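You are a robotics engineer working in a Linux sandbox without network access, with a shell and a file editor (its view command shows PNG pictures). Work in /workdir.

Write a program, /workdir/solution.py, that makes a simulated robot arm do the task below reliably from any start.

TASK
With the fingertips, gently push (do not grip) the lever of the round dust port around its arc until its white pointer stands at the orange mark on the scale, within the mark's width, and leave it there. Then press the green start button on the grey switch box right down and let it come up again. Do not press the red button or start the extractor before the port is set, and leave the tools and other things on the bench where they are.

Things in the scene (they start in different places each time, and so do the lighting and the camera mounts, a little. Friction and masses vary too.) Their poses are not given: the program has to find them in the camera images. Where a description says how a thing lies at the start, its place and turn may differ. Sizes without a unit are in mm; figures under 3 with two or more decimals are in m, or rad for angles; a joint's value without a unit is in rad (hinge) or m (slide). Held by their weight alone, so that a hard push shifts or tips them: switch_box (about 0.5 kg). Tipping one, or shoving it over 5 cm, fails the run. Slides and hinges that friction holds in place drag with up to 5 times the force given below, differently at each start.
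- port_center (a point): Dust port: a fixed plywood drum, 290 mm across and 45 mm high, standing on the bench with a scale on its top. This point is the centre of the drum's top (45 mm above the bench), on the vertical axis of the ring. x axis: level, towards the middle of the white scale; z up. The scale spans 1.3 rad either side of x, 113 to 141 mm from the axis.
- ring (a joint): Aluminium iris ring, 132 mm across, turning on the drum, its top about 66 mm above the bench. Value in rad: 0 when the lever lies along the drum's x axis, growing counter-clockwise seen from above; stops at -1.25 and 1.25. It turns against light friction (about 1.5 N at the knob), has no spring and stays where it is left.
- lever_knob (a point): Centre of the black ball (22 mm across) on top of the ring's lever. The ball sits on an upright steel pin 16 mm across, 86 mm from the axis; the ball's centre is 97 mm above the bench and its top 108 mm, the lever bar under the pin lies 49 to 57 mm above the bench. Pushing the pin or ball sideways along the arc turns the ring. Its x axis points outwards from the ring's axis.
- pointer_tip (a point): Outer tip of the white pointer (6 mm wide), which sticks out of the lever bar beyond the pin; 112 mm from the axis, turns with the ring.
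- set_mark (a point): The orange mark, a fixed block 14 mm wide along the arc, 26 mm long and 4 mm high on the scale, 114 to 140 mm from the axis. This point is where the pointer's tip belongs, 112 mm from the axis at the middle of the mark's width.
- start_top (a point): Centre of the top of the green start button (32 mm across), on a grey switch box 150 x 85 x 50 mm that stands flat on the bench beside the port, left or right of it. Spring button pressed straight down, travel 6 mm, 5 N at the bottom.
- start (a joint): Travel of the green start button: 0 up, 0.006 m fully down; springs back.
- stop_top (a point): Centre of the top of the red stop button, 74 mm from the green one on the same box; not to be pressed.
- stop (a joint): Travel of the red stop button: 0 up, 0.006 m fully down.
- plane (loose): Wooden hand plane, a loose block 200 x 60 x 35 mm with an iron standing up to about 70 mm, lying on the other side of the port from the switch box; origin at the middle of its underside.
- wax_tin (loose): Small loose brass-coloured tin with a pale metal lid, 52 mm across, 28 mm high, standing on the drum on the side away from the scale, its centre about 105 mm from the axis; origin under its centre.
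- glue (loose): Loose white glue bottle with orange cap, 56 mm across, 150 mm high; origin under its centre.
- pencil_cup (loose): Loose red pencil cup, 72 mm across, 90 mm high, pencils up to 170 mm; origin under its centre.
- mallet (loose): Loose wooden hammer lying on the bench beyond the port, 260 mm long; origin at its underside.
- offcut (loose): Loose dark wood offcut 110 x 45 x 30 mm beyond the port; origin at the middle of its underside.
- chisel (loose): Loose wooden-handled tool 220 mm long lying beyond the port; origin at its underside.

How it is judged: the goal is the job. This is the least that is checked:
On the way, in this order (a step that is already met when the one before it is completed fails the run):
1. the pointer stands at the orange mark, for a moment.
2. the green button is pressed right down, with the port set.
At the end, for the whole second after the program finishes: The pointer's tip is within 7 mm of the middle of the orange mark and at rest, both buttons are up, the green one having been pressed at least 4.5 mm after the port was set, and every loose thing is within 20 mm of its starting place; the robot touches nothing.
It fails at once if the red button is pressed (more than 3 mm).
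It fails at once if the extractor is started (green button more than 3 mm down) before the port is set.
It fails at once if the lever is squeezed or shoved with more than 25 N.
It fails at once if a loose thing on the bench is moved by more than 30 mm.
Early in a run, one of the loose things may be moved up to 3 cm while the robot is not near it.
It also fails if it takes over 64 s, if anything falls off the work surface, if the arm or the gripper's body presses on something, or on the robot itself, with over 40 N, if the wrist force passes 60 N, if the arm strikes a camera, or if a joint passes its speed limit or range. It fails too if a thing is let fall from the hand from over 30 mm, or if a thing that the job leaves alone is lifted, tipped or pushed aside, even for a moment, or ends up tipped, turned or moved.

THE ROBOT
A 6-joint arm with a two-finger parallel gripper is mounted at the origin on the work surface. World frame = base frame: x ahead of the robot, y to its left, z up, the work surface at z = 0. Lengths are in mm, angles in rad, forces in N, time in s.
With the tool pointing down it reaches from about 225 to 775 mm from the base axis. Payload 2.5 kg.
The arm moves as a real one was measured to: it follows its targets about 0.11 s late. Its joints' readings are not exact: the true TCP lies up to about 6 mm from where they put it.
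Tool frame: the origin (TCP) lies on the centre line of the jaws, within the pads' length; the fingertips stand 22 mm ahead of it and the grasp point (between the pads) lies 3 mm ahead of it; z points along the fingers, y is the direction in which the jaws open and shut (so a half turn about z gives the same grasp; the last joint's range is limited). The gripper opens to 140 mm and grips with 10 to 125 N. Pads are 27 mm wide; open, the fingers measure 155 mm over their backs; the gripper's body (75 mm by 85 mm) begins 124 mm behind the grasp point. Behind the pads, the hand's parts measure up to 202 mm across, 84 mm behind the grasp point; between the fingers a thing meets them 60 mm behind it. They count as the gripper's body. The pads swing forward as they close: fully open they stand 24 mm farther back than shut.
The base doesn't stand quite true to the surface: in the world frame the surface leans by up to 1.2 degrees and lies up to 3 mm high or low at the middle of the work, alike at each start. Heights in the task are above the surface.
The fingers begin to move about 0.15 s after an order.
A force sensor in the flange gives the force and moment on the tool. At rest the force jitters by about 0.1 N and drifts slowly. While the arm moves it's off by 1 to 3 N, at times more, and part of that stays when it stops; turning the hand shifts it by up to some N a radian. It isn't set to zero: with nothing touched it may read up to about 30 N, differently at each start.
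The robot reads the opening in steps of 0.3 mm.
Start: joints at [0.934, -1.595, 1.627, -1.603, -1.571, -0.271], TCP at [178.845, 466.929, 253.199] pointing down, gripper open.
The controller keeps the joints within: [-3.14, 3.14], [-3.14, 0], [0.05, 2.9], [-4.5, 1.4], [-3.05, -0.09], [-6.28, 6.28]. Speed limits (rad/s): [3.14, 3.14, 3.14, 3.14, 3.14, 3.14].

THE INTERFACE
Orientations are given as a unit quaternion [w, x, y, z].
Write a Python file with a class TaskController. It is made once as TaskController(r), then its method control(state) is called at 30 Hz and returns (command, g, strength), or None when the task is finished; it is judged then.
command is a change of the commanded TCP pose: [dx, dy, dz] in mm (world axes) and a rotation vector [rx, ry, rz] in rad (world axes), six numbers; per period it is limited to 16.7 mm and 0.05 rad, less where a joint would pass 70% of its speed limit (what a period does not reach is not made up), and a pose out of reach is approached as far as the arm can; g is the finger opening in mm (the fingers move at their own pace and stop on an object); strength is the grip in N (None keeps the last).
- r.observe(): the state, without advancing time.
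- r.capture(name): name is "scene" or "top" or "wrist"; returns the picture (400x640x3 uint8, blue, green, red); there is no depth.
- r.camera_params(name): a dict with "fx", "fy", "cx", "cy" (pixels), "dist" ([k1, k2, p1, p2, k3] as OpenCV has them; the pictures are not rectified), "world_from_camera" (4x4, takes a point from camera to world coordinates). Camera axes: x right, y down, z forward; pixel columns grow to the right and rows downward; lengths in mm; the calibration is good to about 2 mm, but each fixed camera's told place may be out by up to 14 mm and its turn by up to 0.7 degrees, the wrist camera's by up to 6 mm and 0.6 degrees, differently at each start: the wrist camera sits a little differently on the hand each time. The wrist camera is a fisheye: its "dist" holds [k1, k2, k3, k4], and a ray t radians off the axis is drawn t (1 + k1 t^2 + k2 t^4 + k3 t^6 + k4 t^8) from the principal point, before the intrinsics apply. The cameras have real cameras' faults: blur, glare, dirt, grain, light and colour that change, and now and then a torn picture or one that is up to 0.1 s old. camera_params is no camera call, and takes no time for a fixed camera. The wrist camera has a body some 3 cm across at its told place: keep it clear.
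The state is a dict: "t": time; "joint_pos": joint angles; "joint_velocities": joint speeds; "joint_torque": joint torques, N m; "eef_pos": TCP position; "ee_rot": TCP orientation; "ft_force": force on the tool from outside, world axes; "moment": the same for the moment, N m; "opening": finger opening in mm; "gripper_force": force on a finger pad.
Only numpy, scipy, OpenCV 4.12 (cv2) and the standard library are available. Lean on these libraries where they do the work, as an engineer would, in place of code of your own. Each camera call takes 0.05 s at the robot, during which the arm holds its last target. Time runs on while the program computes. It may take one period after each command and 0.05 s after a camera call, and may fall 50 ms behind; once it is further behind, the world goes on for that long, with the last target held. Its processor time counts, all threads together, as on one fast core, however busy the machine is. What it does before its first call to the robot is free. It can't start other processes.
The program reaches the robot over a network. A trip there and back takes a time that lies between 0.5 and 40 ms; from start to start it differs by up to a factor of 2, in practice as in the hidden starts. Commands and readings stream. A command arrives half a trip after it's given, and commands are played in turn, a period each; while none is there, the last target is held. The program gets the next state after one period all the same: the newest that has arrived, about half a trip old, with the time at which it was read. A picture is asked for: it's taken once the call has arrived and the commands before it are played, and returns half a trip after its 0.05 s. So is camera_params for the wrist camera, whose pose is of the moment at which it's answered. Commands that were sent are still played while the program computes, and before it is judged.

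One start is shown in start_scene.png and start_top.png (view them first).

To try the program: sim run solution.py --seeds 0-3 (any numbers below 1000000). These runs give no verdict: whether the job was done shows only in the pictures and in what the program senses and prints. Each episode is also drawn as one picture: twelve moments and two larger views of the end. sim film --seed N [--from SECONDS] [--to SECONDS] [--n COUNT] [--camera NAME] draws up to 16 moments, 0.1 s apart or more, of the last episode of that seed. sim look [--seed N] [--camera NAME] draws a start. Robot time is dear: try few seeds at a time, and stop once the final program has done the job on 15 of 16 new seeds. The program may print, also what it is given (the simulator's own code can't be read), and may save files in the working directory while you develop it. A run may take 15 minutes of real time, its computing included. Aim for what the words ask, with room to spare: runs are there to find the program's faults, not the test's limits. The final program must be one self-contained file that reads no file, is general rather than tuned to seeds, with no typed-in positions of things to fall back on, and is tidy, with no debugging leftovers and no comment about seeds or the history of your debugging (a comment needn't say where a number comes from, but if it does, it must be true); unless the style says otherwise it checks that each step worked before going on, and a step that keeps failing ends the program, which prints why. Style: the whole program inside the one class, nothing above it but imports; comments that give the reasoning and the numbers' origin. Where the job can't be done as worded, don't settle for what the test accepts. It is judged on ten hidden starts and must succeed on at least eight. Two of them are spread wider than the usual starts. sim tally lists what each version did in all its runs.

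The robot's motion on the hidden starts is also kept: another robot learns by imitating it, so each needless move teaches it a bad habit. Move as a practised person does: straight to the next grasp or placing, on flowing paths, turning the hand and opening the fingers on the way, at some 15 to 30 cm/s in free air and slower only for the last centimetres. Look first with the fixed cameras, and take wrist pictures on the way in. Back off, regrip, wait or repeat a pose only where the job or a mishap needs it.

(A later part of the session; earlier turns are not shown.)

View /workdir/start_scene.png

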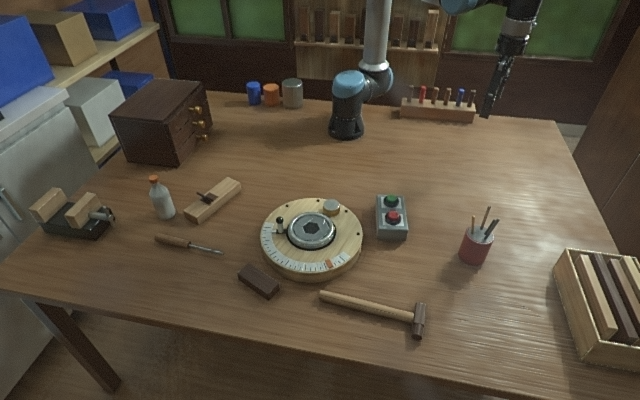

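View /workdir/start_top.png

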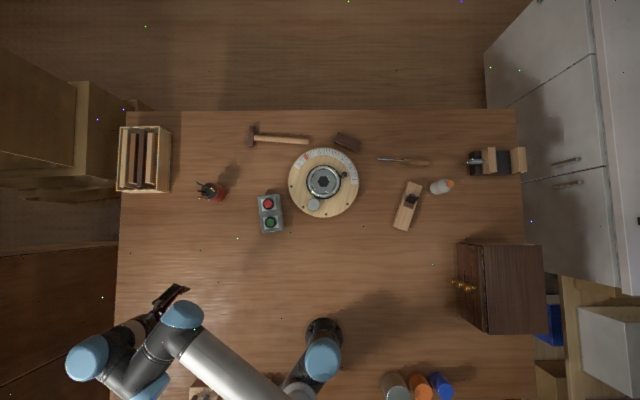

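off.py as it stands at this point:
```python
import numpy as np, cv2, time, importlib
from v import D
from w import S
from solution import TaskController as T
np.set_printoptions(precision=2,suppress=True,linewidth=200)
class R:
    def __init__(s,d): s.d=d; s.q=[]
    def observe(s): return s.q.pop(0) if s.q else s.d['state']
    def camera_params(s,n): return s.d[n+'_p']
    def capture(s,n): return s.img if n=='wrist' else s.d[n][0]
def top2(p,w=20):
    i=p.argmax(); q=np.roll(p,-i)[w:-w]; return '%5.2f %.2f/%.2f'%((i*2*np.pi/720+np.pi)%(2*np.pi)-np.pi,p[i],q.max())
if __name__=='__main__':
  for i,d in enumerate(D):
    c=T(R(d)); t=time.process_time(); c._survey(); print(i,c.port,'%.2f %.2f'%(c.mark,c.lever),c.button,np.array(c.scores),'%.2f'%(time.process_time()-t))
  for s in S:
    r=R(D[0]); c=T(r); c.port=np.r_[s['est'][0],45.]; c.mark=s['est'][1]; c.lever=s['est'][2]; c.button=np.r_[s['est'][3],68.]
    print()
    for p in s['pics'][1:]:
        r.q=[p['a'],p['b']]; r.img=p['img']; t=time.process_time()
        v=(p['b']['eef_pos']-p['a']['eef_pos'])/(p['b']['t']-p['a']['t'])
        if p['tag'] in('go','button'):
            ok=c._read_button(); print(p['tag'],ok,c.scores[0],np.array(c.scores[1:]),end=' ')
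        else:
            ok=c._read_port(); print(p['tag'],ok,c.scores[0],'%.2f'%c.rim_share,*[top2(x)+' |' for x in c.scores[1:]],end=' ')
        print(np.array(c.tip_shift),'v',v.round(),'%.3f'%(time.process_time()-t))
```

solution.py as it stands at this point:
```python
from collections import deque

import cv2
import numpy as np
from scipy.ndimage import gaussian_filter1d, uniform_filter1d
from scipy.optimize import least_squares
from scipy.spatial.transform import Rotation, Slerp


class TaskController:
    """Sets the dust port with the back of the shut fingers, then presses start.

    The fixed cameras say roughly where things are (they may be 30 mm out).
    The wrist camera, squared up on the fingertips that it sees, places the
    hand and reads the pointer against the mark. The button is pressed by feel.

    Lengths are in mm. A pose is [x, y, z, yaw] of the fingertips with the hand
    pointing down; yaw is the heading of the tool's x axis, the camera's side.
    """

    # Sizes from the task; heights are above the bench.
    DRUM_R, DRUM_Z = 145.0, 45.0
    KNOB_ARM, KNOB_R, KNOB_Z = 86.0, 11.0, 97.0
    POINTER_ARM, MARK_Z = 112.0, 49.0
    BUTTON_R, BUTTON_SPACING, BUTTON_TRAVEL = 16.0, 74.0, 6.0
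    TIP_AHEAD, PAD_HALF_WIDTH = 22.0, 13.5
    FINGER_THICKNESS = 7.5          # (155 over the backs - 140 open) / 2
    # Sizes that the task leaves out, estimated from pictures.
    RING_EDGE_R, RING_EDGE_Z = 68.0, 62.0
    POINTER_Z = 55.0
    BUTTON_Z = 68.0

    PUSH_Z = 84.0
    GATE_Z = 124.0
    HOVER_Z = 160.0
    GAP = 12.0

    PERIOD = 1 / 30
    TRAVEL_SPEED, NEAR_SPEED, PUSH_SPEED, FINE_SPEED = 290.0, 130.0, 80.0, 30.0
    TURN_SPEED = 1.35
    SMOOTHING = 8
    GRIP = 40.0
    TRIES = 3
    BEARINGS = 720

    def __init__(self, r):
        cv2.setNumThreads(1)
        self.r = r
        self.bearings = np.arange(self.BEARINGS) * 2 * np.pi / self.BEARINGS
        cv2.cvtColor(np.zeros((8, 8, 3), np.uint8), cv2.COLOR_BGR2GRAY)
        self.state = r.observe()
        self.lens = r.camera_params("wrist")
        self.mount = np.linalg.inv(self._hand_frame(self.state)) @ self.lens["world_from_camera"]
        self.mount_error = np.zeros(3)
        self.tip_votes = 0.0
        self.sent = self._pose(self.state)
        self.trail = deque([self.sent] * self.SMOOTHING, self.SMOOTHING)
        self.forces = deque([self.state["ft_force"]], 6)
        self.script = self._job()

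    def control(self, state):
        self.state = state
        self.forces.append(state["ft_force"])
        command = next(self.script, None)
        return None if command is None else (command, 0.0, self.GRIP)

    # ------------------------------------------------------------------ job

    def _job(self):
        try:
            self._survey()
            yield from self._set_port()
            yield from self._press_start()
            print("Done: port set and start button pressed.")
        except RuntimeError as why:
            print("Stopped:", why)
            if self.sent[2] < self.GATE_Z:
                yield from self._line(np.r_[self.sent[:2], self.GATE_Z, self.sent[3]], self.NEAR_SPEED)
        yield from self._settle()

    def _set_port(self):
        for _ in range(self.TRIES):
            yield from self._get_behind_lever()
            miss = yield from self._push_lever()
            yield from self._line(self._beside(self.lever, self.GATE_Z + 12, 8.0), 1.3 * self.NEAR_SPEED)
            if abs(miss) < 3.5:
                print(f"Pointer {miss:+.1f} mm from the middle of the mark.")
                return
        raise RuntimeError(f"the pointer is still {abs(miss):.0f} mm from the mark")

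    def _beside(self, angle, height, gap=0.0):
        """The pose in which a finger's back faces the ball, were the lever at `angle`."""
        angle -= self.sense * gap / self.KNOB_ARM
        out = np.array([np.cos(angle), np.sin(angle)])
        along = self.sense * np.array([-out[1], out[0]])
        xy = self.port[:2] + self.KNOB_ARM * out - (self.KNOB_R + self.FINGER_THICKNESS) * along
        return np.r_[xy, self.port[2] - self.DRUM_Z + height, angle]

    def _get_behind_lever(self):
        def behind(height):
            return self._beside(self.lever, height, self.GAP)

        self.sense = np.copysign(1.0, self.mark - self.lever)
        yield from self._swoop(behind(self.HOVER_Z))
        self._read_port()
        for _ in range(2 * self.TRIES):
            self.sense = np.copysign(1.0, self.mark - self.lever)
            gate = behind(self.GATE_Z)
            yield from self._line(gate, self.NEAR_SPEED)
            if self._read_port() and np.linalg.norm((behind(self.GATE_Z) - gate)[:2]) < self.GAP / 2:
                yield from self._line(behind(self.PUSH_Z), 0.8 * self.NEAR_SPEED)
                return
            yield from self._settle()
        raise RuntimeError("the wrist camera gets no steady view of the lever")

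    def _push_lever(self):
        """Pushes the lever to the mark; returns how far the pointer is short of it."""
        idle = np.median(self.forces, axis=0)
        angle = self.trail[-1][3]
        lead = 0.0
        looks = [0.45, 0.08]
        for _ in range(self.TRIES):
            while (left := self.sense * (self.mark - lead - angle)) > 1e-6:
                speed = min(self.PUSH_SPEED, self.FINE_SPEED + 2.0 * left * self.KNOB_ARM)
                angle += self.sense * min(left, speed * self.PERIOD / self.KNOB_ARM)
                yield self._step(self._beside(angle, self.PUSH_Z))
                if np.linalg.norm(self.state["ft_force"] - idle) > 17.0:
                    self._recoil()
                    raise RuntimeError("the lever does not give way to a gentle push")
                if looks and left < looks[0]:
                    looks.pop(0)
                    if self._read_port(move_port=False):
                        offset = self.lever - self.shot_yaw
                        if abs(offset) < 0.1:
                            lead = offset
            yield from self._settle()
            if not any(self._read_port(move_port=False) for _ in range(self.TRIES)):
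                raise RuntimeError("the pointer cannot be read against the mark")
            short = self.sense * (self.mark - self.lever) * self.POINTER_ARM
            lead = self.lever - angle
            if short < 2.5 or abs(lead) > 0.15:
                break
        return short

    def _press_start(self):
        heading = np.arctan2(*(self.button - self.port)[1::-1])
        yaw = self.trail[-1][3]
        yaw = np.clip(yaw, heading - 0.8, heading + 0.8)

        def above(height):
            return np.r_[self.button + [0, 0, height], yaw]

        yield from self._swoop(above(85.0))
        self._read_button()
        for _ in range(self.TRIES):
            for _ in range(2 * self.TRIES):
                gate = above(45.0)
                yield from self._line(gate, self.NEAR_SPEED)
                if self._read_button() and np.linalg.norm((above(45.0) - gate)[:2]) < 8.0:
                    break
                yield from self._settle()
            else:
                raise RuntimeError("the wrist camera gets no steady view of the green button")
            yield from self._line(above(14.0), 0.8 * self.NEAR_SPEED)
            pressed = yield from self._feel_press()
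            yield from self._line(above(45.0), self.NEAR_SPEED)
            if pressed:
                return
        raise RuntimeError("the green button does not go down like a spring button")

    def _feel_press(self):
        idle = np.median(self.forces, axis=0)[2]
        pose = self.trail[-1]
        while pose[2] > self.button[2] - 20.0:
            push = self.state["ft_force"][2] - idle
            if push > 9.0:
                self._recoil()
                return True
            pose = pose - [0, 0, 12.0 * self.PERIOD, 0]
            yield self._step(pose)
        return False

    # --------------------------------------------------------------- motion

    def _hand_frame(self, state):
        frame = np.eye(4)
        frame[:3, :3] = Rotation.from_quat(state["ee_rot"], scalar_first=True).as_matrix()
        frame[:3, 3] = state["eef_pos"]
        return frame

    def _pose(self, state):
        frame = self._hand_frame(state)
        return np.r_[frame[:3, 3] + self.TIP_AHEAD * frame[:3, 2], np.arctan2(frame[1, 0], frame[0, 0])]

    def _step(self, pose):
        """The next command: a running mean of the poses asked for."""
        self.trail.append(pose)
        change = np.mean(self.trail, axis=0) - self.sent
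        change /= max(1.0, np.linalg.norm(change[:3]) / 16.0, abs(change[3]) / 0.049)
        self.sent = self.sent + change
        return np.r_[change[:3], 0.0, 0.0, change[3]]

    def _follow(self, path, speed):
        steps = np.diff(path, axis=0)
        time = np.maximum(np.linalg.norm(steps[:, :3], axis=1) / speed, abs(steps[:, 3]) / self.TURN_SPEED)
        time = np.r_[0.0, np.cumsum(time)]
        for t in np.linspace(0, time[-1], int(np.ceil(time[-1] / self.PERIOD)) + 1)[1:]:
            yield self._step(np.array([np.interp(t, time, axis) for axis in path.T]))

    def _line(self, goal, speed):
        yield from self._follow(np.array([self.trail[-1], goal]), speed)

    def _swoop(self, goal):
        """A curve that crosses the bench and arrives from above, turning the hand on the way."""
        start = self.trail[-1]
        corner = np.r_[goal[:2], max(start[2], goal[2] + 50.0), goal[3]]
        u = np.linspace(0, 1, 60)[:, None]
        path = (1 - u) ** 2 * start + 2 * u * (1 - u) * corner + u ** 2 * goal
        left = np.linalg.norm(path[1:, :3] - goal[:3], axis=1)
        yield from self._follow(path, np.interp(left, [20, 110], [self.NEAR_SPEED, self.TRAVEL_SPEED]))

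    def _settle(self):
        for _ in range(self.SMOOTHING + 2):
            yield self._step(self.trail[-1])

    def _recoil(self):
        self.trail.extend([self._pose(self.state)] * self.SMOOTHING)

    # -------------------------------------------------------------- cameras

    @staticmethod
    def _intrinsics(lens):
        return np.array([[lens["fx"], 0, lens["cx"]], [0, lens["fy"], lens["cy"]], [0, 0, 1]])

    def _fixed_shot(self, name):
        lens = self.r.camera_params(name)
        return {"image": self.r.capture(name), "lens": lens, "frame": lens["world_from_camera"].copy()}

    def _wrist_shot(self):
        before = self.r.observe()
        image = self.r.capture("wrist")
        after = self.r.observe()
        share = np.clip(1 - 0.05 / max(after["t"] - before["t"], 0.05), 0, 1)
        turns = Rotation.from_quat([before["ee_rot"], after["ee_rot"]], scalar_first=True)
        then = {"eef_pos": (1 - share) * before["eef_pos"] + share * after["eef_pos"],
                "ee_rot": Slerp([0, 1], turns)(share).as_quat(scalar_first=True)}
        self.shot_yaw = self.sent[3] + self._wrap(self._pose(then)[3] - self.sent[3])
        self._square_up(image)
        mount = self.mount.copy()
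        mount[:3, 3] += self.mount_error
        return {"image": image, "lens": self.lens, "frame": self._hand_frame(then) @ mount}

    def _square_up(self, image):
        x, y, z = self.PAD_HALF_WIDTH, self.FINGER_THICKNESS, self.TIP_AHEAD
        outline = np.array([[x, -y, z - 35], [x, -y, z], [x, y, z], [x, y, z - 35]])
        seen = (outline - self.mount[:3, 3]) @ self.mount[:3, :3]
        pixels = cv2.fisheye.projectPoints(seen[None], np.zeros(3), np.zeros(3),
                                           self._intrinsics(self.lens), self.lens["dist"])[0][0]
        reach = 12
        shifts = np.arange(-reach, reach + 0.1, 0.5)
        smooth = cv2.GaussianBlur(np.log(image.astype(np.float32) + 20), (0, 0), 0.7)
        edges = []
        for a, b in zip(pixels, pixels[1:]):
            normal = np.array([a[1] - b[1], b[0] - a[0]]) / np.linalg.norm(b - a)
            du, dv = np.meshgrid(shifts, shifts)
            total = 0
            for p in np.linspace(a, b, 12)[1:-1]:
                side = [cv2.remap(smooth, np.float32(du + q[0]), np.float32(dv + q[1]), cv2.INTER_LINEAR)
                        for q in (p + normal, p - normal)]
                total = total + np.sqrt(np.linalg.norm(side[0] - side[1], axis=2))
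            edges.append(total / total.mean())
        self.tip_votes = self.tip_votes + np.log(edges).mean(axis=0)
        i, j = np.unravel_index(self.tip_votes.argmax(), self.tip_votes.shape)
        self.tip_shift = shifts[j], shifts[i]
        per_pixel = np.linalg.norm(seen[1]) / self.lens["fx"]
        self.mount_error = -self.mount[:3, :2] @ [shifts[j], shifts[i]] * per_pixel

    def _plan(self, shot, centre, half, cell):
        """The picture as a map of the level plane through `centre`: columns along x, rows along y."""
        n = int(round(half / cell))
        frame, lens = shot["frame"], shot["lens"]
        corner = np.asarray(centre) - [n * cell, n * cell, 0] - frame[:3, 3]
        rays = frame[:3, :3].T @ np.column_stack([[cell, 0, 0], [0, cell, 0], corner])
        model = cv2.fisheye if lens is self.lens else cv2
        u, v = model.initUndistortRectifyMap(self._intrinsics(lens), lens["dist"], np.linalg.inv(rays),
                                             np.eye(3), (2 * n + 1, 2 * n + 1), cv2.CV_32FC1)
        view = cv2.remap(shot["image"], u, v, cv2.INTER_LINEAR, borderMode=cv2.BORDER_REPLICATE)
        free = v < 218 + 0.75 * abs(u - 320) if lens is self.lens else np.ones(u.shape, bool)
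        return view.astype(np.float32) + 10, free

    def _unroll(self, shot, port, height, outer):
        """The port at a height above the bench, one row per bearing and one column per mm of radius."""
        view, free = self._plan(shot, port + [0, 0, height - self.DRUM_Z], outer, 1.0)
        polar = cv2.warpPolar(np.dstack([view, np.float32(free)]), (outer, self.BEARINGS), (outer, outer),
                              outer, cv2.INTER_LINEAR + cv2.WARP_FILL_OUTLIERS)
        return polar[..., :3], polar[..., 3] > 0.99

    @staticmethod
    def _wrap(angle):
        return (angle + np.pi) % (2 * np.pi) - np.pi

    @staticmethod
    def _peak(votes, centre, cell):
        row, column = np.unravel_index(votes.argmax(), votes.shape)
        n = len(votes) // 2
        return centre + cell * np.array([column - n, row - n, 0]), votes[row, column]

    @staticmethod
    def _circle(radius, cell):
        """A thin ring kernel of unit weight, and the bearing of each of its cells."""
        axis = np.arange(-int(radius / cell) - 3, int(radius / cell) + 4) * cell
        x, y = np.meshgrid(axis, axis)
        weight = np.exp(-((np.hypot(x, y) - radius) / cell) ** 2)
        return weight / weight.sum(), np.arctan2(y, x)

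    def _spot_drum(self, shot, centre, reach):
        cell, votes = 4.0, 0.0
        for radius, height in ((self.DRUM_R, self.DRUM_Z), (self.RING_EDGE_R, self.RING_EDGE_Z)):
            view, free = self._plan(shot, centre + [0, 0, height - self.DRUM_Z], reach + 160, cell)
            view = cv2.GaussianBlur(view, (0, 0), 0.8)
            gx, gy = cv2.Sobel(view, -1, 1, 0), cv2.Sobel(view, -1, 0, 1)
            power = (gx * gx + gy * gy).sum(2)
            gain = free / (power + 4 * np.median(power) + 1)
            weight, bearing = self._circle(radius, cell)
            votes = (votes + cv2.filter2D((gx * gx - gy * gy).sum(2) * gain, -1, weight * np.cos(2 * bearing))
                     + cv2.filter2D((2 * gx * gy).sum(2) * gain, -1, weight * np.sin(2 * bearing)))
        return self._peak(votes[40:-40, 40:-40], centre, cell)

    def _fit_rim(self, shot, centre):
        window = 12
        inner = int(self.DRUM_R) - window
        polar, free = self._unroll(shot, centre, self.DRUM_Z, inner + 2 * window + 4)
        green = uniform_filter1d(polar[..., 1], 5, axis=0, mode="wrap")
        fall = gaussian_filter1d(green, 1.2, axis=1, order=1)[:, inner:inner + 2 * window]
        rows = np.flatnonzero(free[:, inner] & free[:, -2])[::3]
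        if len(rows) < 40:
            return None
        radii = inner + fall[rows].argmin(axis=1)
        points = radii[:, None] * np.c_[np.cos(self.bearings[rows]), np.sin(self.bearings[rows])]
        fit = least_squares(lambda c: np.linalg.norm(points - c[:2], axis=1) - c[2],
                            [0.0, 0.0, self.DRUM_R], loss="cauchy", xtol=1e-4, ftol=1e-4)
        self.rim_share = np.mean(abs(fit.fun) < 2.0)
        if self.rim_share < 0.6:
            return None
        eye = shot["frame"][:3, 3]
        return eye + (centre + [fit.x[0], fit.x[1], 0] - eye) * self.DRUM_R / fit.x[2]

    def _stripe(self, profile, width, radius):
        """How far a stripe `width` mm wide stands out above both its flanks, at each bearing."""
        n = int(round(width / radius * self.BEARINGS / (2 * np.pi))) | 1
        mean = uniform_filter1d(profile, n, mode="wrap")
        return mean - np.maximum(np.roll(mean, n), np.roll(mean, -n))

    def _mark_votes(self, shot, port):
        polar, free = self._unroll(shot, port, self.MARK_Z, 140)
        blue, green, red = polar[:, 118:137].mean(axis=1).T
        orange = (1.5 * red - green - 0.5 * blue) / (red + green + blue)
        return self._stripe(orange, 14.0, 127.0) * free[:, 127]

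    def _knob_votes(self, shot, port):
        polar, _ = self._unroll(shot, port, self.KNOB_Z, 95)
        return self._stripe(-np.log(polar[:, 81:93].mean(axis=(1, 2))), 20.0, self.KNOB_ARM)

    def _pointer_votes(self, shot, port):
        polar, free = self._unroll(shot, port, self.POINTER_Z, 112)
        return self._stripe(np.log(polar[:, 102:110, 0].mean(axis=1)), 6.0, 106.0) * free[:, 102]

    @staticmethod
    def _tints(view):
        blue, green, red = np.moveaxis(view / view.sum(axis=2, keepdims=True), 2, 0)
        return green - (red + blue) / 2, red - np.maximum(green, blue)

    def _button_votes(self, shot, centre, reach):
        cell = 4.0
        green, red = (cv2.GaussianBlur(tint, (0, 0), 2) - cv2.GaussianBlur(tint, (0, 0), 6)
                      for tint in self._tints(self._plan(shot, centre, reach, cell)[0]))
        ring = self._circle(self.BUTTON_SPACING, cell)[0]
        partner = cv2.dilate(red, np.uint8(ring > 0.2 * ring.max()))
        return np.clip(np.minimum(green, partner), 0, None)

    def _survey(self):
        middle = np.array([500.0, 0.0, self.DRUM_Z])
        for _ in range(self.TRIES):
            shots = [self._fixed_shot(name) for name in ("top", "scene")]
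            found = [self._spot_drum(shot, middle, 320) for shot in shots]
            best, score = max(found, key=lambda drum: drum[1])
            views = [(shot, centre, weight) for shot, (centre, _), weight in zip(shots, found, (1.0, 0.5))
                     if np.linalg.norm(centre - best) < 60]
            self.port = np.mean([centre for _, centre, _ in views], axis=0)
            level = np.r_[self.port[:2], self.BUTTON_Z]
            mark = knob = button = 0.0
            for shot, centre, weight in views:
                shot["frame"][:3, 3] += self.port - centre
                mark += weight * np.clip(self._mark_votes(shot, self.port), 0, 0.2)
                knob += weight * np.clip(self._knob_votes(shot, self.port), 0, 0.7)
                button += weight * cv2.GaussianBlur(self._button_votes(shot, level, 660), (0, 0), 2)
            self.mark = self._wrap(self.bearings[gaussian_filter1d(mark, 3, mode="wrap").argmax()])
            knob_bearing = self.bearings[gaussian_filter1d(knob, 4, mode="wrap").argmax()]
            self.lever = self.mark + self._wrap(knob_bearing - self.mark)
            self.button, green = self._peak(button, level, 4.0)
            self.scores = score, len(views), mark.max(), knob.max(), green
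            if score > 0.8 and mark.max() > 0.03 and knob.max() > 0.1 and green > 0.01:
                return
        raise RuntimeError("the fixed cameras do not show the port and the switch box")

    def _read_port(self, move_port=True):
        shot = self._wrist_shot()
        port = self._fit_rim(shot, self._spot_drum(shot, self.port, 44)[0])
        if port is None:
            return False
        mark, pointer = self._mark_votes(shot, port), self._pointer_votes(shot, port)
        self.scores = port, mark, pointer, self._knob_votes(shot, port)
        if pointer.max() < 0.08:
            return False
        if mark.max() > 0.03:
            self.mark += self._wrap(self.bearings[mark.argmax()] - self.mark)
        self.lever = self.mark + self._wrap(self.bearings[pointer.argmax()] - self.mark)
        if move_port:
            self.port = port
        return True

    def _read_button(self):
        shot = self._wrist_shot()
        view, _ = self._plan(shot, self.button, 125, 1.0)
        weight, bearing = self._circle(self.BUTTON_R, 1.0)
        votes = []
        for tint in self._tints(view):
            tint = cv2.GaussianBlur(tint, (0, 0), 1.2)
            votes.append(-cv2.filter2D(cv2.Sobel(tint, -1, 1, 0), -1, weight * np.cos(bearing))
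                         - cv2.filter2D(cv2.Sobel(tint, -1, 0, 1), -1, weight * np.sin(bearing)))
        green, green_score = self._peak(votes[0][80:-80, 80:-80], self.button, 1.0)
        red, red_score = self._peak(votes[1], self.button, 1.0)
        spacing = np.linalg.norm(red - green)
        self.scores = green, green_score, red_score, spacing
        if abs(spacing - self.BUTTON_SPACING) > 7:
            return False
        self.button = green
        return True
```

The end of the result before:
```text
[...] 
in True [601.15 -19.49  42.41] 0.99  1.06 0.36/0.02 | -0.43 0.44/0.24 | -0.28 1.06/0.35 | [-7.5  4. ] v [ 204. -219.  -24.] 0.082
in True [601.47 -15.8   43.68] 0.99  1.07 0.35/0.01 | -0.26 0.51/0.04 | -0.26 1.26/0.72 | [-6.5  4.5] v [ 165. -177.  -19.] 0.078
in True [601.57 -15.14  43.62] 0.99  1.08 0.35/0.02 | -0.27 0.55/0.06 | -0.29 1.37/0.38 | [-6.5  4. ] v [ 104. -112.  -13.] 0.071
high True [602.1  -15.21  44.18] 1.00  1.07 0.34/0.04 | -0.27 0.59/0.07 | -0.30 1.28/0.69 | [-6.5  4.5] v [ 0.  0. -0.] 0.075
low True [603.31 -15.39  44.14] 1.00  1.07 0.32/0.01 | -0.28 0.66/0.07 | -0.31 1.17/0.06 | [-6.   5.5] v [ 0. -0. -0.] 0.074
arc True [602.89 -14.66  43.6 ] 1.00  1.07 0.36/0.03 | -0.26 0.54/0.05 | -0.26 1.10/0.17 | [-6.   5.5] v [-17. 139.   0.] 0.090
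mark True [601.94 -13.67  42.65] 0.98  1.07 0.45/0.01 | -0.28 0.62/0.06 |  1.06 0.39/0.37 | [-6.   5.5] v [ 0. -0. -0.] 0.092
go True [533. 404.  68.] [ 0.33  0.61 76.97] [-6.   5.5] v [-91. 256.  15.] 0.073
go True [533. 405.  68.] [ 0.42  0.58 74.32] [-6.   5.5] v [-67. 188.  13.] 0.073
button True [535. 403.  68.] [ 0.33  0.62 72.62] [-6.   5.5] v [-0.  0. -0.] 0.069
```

```bash
cd /workdir; cat > prof.py <<'E'
from off import *
import cProfile,pstats
s=S[0]; r=R(D[0]); c=T(r); c.port=np.r_[s['est'][0],45.]; c.mark=s['est'][1]; c.lever=s['est'][2]; c.button=np.r_[s['est'][3],68.]
pr=cProfile.Profile(); pr.enable()
for _ in range(10):
    p=s['pics'][5]; r.q=[p['a'],p['b']]; r.img=p['img']; c._read_port()
    p=s['pics'][-1]; r.q=[p['a'],p['b']]; r.img=p['img']; c._read_button()
pr.disable(); pstats.Stats(pr).sort_stats('tottime').print_stats(14)
E
python3 prof.py | cut -c1-150
```

```text
         39556 function calls (39385 primitive calls) in 1.669 seconds

   Ordered by: internal time
   List reduced from 303 to 14 due to restriction <14>

   ncalls  tottime  percall  cumtime  percall filename:lineno(function)
       80    0.440    0.006    0.440    0.006 {filter2D}
       20    0.186    0.009    0.388    0.019 /workdir/solution.py:253(_square_up)
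       70    0.148    0.002    0.148    0.002 {initUndistortRectifyMap}
       40    0.140    0.003    0.140    0.003 {warpPolar}
     1270    0.110    0.000    0.110    0.000 {remap}
     1506    0.103    0.000    0.103    0.000 {method 'reduce' of 'numpy.ufunc' objects}
       70    0.072    0.001    0.328    0.005 /workdir/solution.py:278(_plan)
       60    0.063    0.001    0.063    0.001 {GaussianBlur}
      479    0.040    0.000    0.040    0.000 {method 'astype' of 'numpy.ndarray' objects}
       20    0.026    0.001    0.428    0.021 /workdir/solution.py:239(_wrist_shot)
       10    0.019    0.002    0.183    0.018 /workdir/solution.py:316(_spot_drum)
       10    0.015    0.002    1.002    0.100 /workdir/solution.py:406(_read_port)
```

```bash
cd /workdir; python3 - <<'E'
import re
s=open('solution.py').read()
def rep(name,new):
    global s
    m=re.search(r'(    @staticmethod\n)?    def %s\(.*?(?=\n    (def |@static|# ---)|\Z)'%name,s,re.S)
    s=s[:m.start()]+new.strip('\n')+'\n'+s[m.end():]
rep('_square_up','''
    def _square_up(self, image):
        x, y, z = self.PAD_HALF_WIDTH, self.FINGER_THICKNESS, self.TIP_AHEAD
        outline = np.array([[x, -y, z - 35], [x, -y, z], [x, y, z], [x, y, z - 35]])
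        pixels = self._project(self.lens, self.mount, outline)
        size = (25, 25)
        edges = []
        for a, b in zip(pixels, pixels[1:]):
            normal = np.array([a[1] - b[1], b[0] - a[0]]) / np.linalg.norm(b - a)
            sides = np.log(20.0 + np.array([[cv2.getRectSubPix(image, size, tuple(p + side * normal))
                                             for p in np.linspace(a, b, 12)[1:-1]] for side in (1, -1)]))
            contrast = np.sqrt(np.linalg.norm(sides[0] - sides[1], axis=-1)).mean(axis=0)
            edges.append(np.log(contrast + 0.01))
        self.tip_votes = self.tip_votes + cv2.GaussianBlur(np.mean(edges, axis=0), (0, 0), 0.7)
        per_pixel = np.linalg.norm(outline[1] - self.mount[:3, 3]) / self.lens["fx"]
        shift, _ = self._peak(self.tip_votes, np.zeros(3), per_pixel)
        self.tip_shift = shift[:2]
        self.mount_error = -self.mount[:3, :3] @ shift

    def _project(self, lens, frame, points):
        seen = ((points - frame[:3, 3]) @ frame[:3, :3]).reshape(-1, 1, 3)
        if lens is self.lens:
            pixels = cv2.fisheye.distortPoints(seen[..., :2] / seen[..., 2:], self._intrinsics(lens), lens["dist"])
        else:
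            pixels = cv2.projectPoints(seen, np.zeros(3), np.zeros(3), self._intrinsics(lens), lens["dist"])[0]
        return pixels.reshape(*points.shape[:-1], 2)

    def _sample(self, shot, u, v):
        view = cv2.remap(shot["image"], u, v, cv2.INTER_LINEAR, borderMode=cv2.BORDER_REPLICATE)
        free = v < 218 + 0.75 * abs(u - 320) if shot["lens"] is self.lens else np.ones(u.shape, bool)
        return view.astype(np.float32) + 10, free
''')
s=s.replace('''        view = cv2.remap(shot["image"], u, v, cv2.INTER_LINEAR, borderMode=cv2.BORDER_REPLICATE)
        free = v < 218 + 0.75 * abs(u - 320) if lens is self.lens else np.ones(u.shape, bool)
        return view.astype(np.float32) + 10, free
''','''        return self._sample(shot, u, v)
''')
rep('_unroll','''
    def _band(self, shot, port, height, radii):
        """Circles round the port at a height above the bench: a row per bearing, a column per radius."""
        spokes = np.c_[np.cos(self.bearings), np.sin(self.bearings), np.zeros(self.BEARINGS)]
        points = port + [0, 0, height - self.DRUM_Z] + spokes[:, None] * np.asarray(radii)[:, None]
        pixels = self._project(shot["lens"], shot["frame"], points).astype(np.float32)
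        band, free = self._sample(shot, pixels[..., 0], pixels[..., 1])
        return band, free.all(axis=1)
''')
rep('_fit_rim','''
    def _fit_rim(self, shot, centre):
        radii = self.DRUM_R + np.arange(-11.0, 12.0)
        band, free = self._band(shot, centre, self.DRUM_Z, radii)
        green = uniform_filter1d(band[..., 1], 5, axis=0, mode="wrap")
        rows = np.flatnonzero(free)[::3]
        if len(rows) < 40:
            return None
        edge = radii[gaussian_filter1d(green[rows], 1.2, axis=1, order=1).argmin(axis=1)]
        points = edge[:, None] * np.c_[np.cos(self.bearings[rows]), np.sin(self.bearings[rows])]
        fit = least_squares(lambda c: np.linalg.norm(points - c[:2], axis=1) - c[2],
                            [0.0, 0.0, self.DRUM_R], loss="soft_l1", xtol=1e-4, max_nfev=15)
        self.rim_share = np.mean(abs(fit.fun) < 2.0)
        if self.rim_share < 0.7:
            return None
        eye = shot["frame"][:3, 3]
        return eye + (centre + [fit.x[0], fit.x[1], 0] - eye) * self.DRUM_R / fit.x[2]
''')
rep('_mark_votes','''
    def _mark_votes(self, shot, port):
        band, free = self._band(shot, port, self.MARK_Z, range(118, 137, 2))
        blue, green, red = band.mean(axis=1).T
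        return self._stripe((1.5 * red - green - 0.5 * blue) / (red + green + blue), 14.0, 127.0) * free
''')
rep('_knob_votes','''
    def _knob_votes(self, shot, port):
        band, _ = self._band(shot, port, self.KNOB_Z, range(80, 93, 3))
        return self._stripe(-np.log(band.mean(axis=(1, 2))), 2 * self.KNOB_R, self.KNOB_ARM)
''')
rep('_pointer_votes','''
    def _pointer_votes(self, shot, port):
        band, free = self._band(shot, port, self.POINTER_Z, range(102, 110))
        return self._stripe(np.log(band[..., 0].mean(axis=1)), 6.0, 106.0) * free
''')
rep('_read_port','''
    def _read_port(self):
        shot = self._wrist_shot()
        port = self._fit_rim(shot, self._spot_drum(shot, self.port, 44)[0])
        if port is None:
            return None
        marks, pointers = self._mark_votes(shot, port), self._pointer_votes(shot, port)
        self.scores = port, marks, pointers
        if pointers.max() < 0.08:
            return None
        mark = self.mark
        if marks.max() > 0.03:
            mark = mark + self._wrap(self.bearings[marks.argmax()] - mark)
            self.mark_readings.append(mark)
            self.mark = np.median(self.mark_readings)
        self.lever = mark + self._wrap(self.bearings[pointers.argmax()] - mark)
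        return {"port": port, "miss": self.lever - mark, "lead": self.lever - shot["yaw"]}
''')
rep('_read_button','''
    def _read_button(self):
        shot = self._wrist_shot()
        cell = 1.5
        view, _ = self._plan(shot, self.button, 132, cell)
        weight, bearing = self._circle(self.BUTTON_R, cell)
        votes = []
        for tint in self._tints(view):
            tint = cv2.GaussianBlur(tint, (0, 0), 1.0)
            votes.append(-cv2.filter2D(cv2.Sobel(tint, -1, 1, 0), -1, weight * np.cos(bearing))
                         - cv2.filter2D(cv2.Sobel(tint, -1, 0, 1), -1, weight * np.sin(bearing)))
        green, green_score = self._peak(votes[0][58:-58, 58:-58], self.button, cell)
        red, red_score = self._peak(votes[1], self.button, cell)
        spacing = np.linalg.norm(red - green)
        self.scores = green, green_score, red_score, spacing
        if abs(spacing - self.BUTTON_SPACING) > 7:
            return False
        self.button = green
        return True
''')
s=s.replace('''        self.shot_yaw = self.sent[3] + self._wrap(self._pose(then)[3] - self.sent[3])
''','').replace('''"frame": self._hand_frame(then) @ mount}''','''"frame": self._hand_frame(then) @ mount,
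                "yaw": self.sent[3] + self._wrap(self._pose(then)[3] - self.sent[3])}''')
s=s.replace("        self.tip_votes = 0.0\n","        self.tip_votes = 0.0\n        self.mark_readings = []\n")
rep('_get_behind_lever','''
    def _get_behind_lever(self):
        def behind(height):
            return self._beside(self.lever, height, self.GAP)

        def look():
            reading = self._read_port()
            if reading:
                self.port, self.sense = reading["port"], -np.copysign(1.0, reading["miss"])
            return reading

        self.sense = np.copysign(1.0, self.mark - self.lever)
        yield from self._swoop(behind(self.HOVER_Z))
        look()
        for _ in range(2 * self.TRIES):
            gate = behind(self.GATE_Z)
            yield from self._line(gate, self.NEAR_SPEED)
            if look() and np.linalg.norm((behind(self.GATE_Z) - gate)[:2]) < self.GAP / 2:
                yield from self._line(behind(self.PUSH_Z), 0.8 * self.NEAR_SPEED)
                return
            yield from self._settle()
        raise RuntimeError("the wrist camera gets no steady view of the lever")
''')
rep('_push_lever','''
    def _push_lever(self):
        """Pushes the lever to the mark; returns how far the pointer is short of it."""
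        idle = np.median(self.forces, axis=0)
        goal = self.mark
        yield from self._sweep(goal - self.sense * 0.2, goal, idle)
        reading = self._read_port()
        if reading and abs(reading["lead"]) < 0.1:
            goal = self.mark - reading["lead"]
        for _ in range(self.TRIES):
            yield from self._sweep(goal, goal, idle)
            yield from self._settle()
            reading = self._read_port() or self._read_port() or self._read_port()
            if not reading:
                raise RuntimeError("the pointer cannot be read against the mark")
            short = -self.sense * reading["miss"] * self.POINTER_ARM
            if short < 2.5 or abs(reading["lead"]) > 0.15:
                break
            goal = self.trail[-1][3] - reading["miss"]
        return short

    def _sweep(self, stop, goal, idle):
        angle = self.trail[-1][3]
        while (left := self.sense * (stop - angle)) > 1e-6:
            speed = min(self.PUSH_SPEED, self.FINE_SPEED + 2.0 * abs(goal - angle) * self.KNOB_ARM)
            angle += self.sense * min(left, speed * self.PERIOD / self.KNOB_ARM)
            yield self._step(self._beside(angle, self.PUSH_Z))
            if np.linalg.norm(self.state["ft_force"] - idle) > 17.0:
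                self._recoil()
                raise RuntimeError("the lever does not give way to a gentle push")
''')
s=s.replace("self._beside(self.lever, self.GATE_Z + 12, 8.0)","self._beside(self.trail[-1][3], self.GATE_Z + 12, 8.0)")
open('solution.py','w').write(s)
E
python3 off.py | cut -c1-170
cat > mkdev.sh <<'E'
sed 's/^class TaskController:/class Base:/' solution.py > dev.py
cat >> dev.py <<'X'

import pickle, time
class Tap:
    def __init__(s,r): s.r=r; s.pics=[]; s.par={}
    def observe(s): return s.r.observe()
    def camera_params(s,n):
        s.par[n]=s.r.camera_params(n); return s.par[n]
    def capture(s,n):
        a=s.r.observe(); im=s.r.capture(n); s.pics.append(dict(name=n,img=im,a=a,b=s.r.observe())); return im
class TaskController(Base):
    def __init__(s,r):
        s.log=[]; s.reads=[]; super().__init__(Tap(r))
    def _wrist_shot(s):
        s.last=super()._wrist_shot(); return s.last
    def _read_port(s):
        x=super()._read_port(); t=s.r.observe()['t']
        print('port %.2f (+%.3f)'%(t,t-s.r.pics[-1]['b']['t']), x and (x['port'].round(1),'miss %.1f lead %.3f mark %.3f'%(x['miss']*112,x['lead'],s.mark_readings[-1])), s.mount_error.round(1))
        s.reads.append(('port',s.last,x)); return x
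    def _read_button(s):
        x=super()._read_button(); t=s.r.observe()['t']
        print('button %.2f (+%.3f)'%(t,t-s.r.pics[-1]['b']['t']),x,s.button.round(1)); s.reads.append(('button',s.last,s.button.copy())); return x
    def control(s,st):
        c=super().control(st); s.log.append((st,s.sent.copy()))
        if c is None: pickle.dump(dict(log=s.log,pics=s.r.pics,par=s.r.par,reads=s.reads),open('d/r_%d.pkl'%time.time_ns(),'wb'))
        return c
X
E
sh mkdev.sh
```

```text
0 [524.  58.  45.] 0.15 -1.15 [ 420. -322.   68.] [1.71 2.   0.1  0.55 0.08] 0.22
1 [608.  -2.  45.] 1.08 -0.31 [536. 410.  68.] [1.79 2.   0.22 0.71 0.09] 0.17
2 [546.  54.  45.] -0.30 -1.18 [ 530. -382.   68.] [1.6  2.   0.17 0.62 0.08] 0.14
3 [540.  -4.  45.] 0.61 -0.38 [456. 388.  68.] [1.78 2.   0.2  0.84 0.11] 0.15
4 [502. 114.  45.] 0.19 -0.86 [ 526. -282.   68.] [1.77 2.   0.19 0.84 0.07] 0.14
5 [508. -70.  45.] -0.10 -0.96 [ 476. -398.   68.] [1.77 2.   0.21 0.7  0.09] 0.14
6 [484.  38.  45.] 0.28 -1.19 [ 528. -218.   68.] [1.63 2.   0.2  0.89 0.07] 0.15
7 [546. 150.  45.] 0.82 -1.03 [450. 410.  68.] [1.8  2.   0.18 0.72 0.1 ] 0.15
8 [646. -68.  45.] 1.01 -1.13 [ 510. -300.   68.] [1.51 2.   0.17 0.81 0.1 ] 0.13
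9 [502.  74.  45.] 0.92 -0.47 [ 538. -210.   68.] [1.76 2.   0.19 0.93 0.1 ] 0.14
10 [ 546. -120.   45.] 0.29 -1.30 [ 502. -392.   68.] [1.75 2.   0.2  0.77 0.09] 0.15
11 [ 454. -120.   45.] -0.93 -1.67 [422. 392.  68.] [1.71 2.   0.11 0.49 0.05] 0.15
12 [482.   0.  45.] -0.20 -1.36 [ 558. -324.   68.] [1.74 2.   0.21 0.99 0.1 ] 0.14
13 [492.  90.  45.] -0.03 -1.11 [ 428. -266.   68.] [1.68 2.   0.19 0.63 0.08] 0.14
14 [468. -74.  45.] 0.72 -0.71 [ 416. -362.   68.] [1.7  2.   0.22 0.82 0.09] 0.13
15 [544. 152.  45.] -0.33 -1.42 [ 484. -348.   68.] [1.73 2.   0.24 0.67 0.08] 0.15

in None [528.84  54.25  47.28] 0.94  0.14 0.13/0.04 |  0.65 0.03/0.03 | [0.   6.52] v [ 155. -213.  -23.] 0.039
in {'port': array([534.82,  45.09,  46.96]), 'miss': np.float64(-1.3002702927357745), 'lead': np.float64(-0.2875796443406138)} [534.82  45.09  46.96] 1.00  0.11 0.08/0.02
in {'port': array([529.95,  53.45,  47.33]), 'miss': np.float64(-1.3002702927357745), 'lead': np.float64(-0.024759353522360694)} [529.95  53.45  47.33] 1.00  0.16 0.08/0.
high {'port': array([532.79,  48.43,  45.28]), 'miss': np.float64(-1.3002702927357745), 'lead': np.float64(0.09836231304285059)} [532.79  48.43  45.28] 1.00  0.16 0.10/0.
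low {'port': array([529.84,  53.19,  45.92]), 'miss': np.float64(-1.3002702927357745), 'lead': np.float64(0.09840134065416661)} [529.84  53.19  45.92] 1.00  0.16 0.11/0.0
arc {'port': array([529.88,  54.65,  46.29]), 'miss': np.float64(-1.2915436464758034), 'lead': np.float64(-0.402544683945651)} [529.88  54.65  46.29] 1.00  0.17 0.14/0.01
mark {'port': array([529.3 ,  55.87,  46.18]), 'miss': np.float64(-1.3002702927357745), 'lead': np.float64(-1.2259460357298866)} [529.3   55.87  46.18] 1.00  0.16 0.10/0.
go True [ 427.  -319.5   68. ] [ 0.17  0.45 72.25] [0.   5.58] v [-146. -284.   14.] 0.022
go True [ 425.5 -321.    68. ] [ 0.26  0.41 72.14] [0.   5.58] v [-105. -204.   10.] 0.022
button True [ 425.5 -322.5   68. ] [ 0.26  0.42 72.14] [0.   5.58] v [ 0. -0.  0.] 0.020

in {'port': array([536.83,  -2.79,  43.91]), 'miss': np.float64(-0.9773843811168241), 'lead': np.float64(-0.37069437682012607)} [536.83  -2.79  43.91] 0.98  0.58 0.29/0.0
in {'port': array([536.17,   0.21,  45.88]), 'miss': np.float64(-0.9861110273767952), 'lead': np.float64(-0.1470943407343941)} [536.17   0.21  45.88] 0.97  0.59 0.29/0.01
in {'port': array([536.82,   0.45,  46.54]), 'miss': np.float64(-0.9948376736367699), 'lead': np.float64(-0.004693645891280962)} [536.82   0.45  46.54] 1.00  0.59 0.31/0.
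high {'port': array([537.38,   0.24,  46.54]), 'miss': np.float64(-1.0035643198967392), 'lead': np.float64(0.08014328106326829)} [537.38   0.24  46.54] 0.99  0.60 0.34/0.
low {'port': array([537.78,  -0.01,  46.72]), 'miss': np.float64(-1.0035643198967392), 'lead': np.float64(0.08015827209973614)} [537.78  -0.01  46.72] 0.98  0.60 0.35/0.0
arc {'port': array([536.8 ,   0.47,  46.48]), 'miss': np.float64(-0.9948376736367663), 'lead': np.float64(-0.32192227892606673)} [536.8    0.47  46.48] 0.96  0.60 0.31/0.
mark {'port': array([535.28,   0.72,  47.52]), 'miss': np.float64(-0.986111027376797), 'lead': np.float64(-1.0110291086938616)} [535.28   0.72  47.52] 0.94  0.59 0.36/0.0
go True [454. 390.  68.] [ 0.37  0.55 74.22] [-0.93  1.86] v [-125.  266.   15.] 0.021
go True [452.5 387.   68. ] [ 0.36  0.55 74.59] [-0.93  1.86] v [-90. 192.  11.] 0.023
button True [452.5 390.   68. ] [ 0.5   0.67 74.59] [-0.93  1.86] v [0. 0. 0.] 0.020

in None [542.04  41.62  43.94] 0.92 -0.32 0.10/0.01 |  2.57 0.06/0.03 | [0.   6.52] v [ 161. -217.  -24.] 0.028
in {'port': array([543.71,  41.06,  42.85]), 'miss': np.float64(-0.8726646259971655), 'lead': np.float64(-0.2291551303000201)} [543.71  41.06  42.85] 0.99 -0.31 0.12/0.00
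in {'port': array([543.65,  42.46,  41.84]), 'miss': np.float64(-0.8726646259971638), 'lead': np.float64(-0.0026337255621142752)} [543.65  42.46  41.84] 1.00 -0.31 0.11/0
high {'port': array([543.83,  43.6 ,  41.95]), 'miss': np.float64(-0.8726646259971638), 'lead': np.float64(0.12345188021352849)} [543.83  43.6   41.95] 1.00 -0.31 0.11/0.
low {'port': array([544.  ,  43.57,  41.88]), 'miss': np.float64(-0.8726646259971638), 'lead': np.float64(0.12349775973160648)} [544.    43.57  41.88] 1.00 -0.31 0.12/0.0
arc {'port': array([544.61,  44.74,  41.95]), 'miss': np.float64(-0.8639379797371944), 'lead': np.float64(-0.15399412607175655)} [544.61  44.74  41.95] 1.00 -0.22 0.11/0.
mark {'port': array([544.21,  44.55,  42.47]), 'miss': np.float64(-0.8813912722571349), 'lead': np.float64(-0.8851198501657203)} [544.21  44.55  42.47] 0.99 -0.31 0.13/0.
go True [ 524.5 -389.5   68. ] [ 0.24  0.43 71.31] [0.   5.58] v [ -71. -293.   15.] 0.016
go True [ 524.5 -389.5   68. ] [ 0.25  0.51 73.15] [0.   5.58] v [ -52. -215.   10.] 0.016
button True [ 526. -391.   68.] [ 0.2   0.52 71.7 ] [0.   5.58] v [0. 0. 0.] 0.015

in {'port': array([601.14, -18.96,  42.47]), 'miss': np.float64(-1.492256510455153), 'lead': np.float64(-0.47834300109376904)} [601.14 -18.96  42.47] 0.98  1.06 0.36/0.02
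in {'port': array([602.  , -15.36,  43.43]), 'miss': np.float64(-1.3439035240356354), 'lead': np.float64(-0.11090888819235278)} [602.   -15.36  43.43] 0.99  1.07 0.35/0.0
in {'port': array([601.38, -15.61,  43.9 ]), 'miss': np.float64(-1.3526301702956065), 'lead': np.float64(0.031277993274287486)} [601.38 -15.61  43.9 ] 1.00  1.08 0.35/0.0
high {'port': array([602.8 , -15.  ,  44.02]), 'miss': np.float64(-1.3526301702956065), 'lead': np.float64(0.11106196596133278)} [602.8  -15.    44.02] 1.00  1.08 0.34/0.
low {'port': array([603.06, -15.31,  44.05]), 'miss': np.float64(-1.3526301702956065), 'lead': np.float64(0.10234561138372889)} [603.06 -15.31  44.05] 1.00  1.07 0.32/0.0
arc {'port': array([602.36, -14.76,  43.74]), 'miss': np.float64(-1.3351768777756625), 'lead': np.float64(-0.399941432368804)} [602.36 -14.76  43.74] 1.00  1.07 0.36/0.01
mark {'port': array([601.62, -13.88,  42.9 ]), 'miss': np.float64(-1.3526301702956065), 'lead': np.float64(-1.2482677209087845)} [601.62 -13.88  42.9 ] 1.00  1.07 0.45/0.
go True [533.  403.5  68. ] [ 0.43  0.78 75.85] [-5.58  4.65] v [-91. 256.  15.] 0.018
go True [533.  403.5  68. ] [ 0.57  0.74 73.87] [-5.58  4.65] v [-67. 188.  13.] 0.022
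button True [534.5 402.   68. ] [ 0.42  0.81 73.27] [-5.58  4.65] v [-0.  0. -0.] 0.020
```

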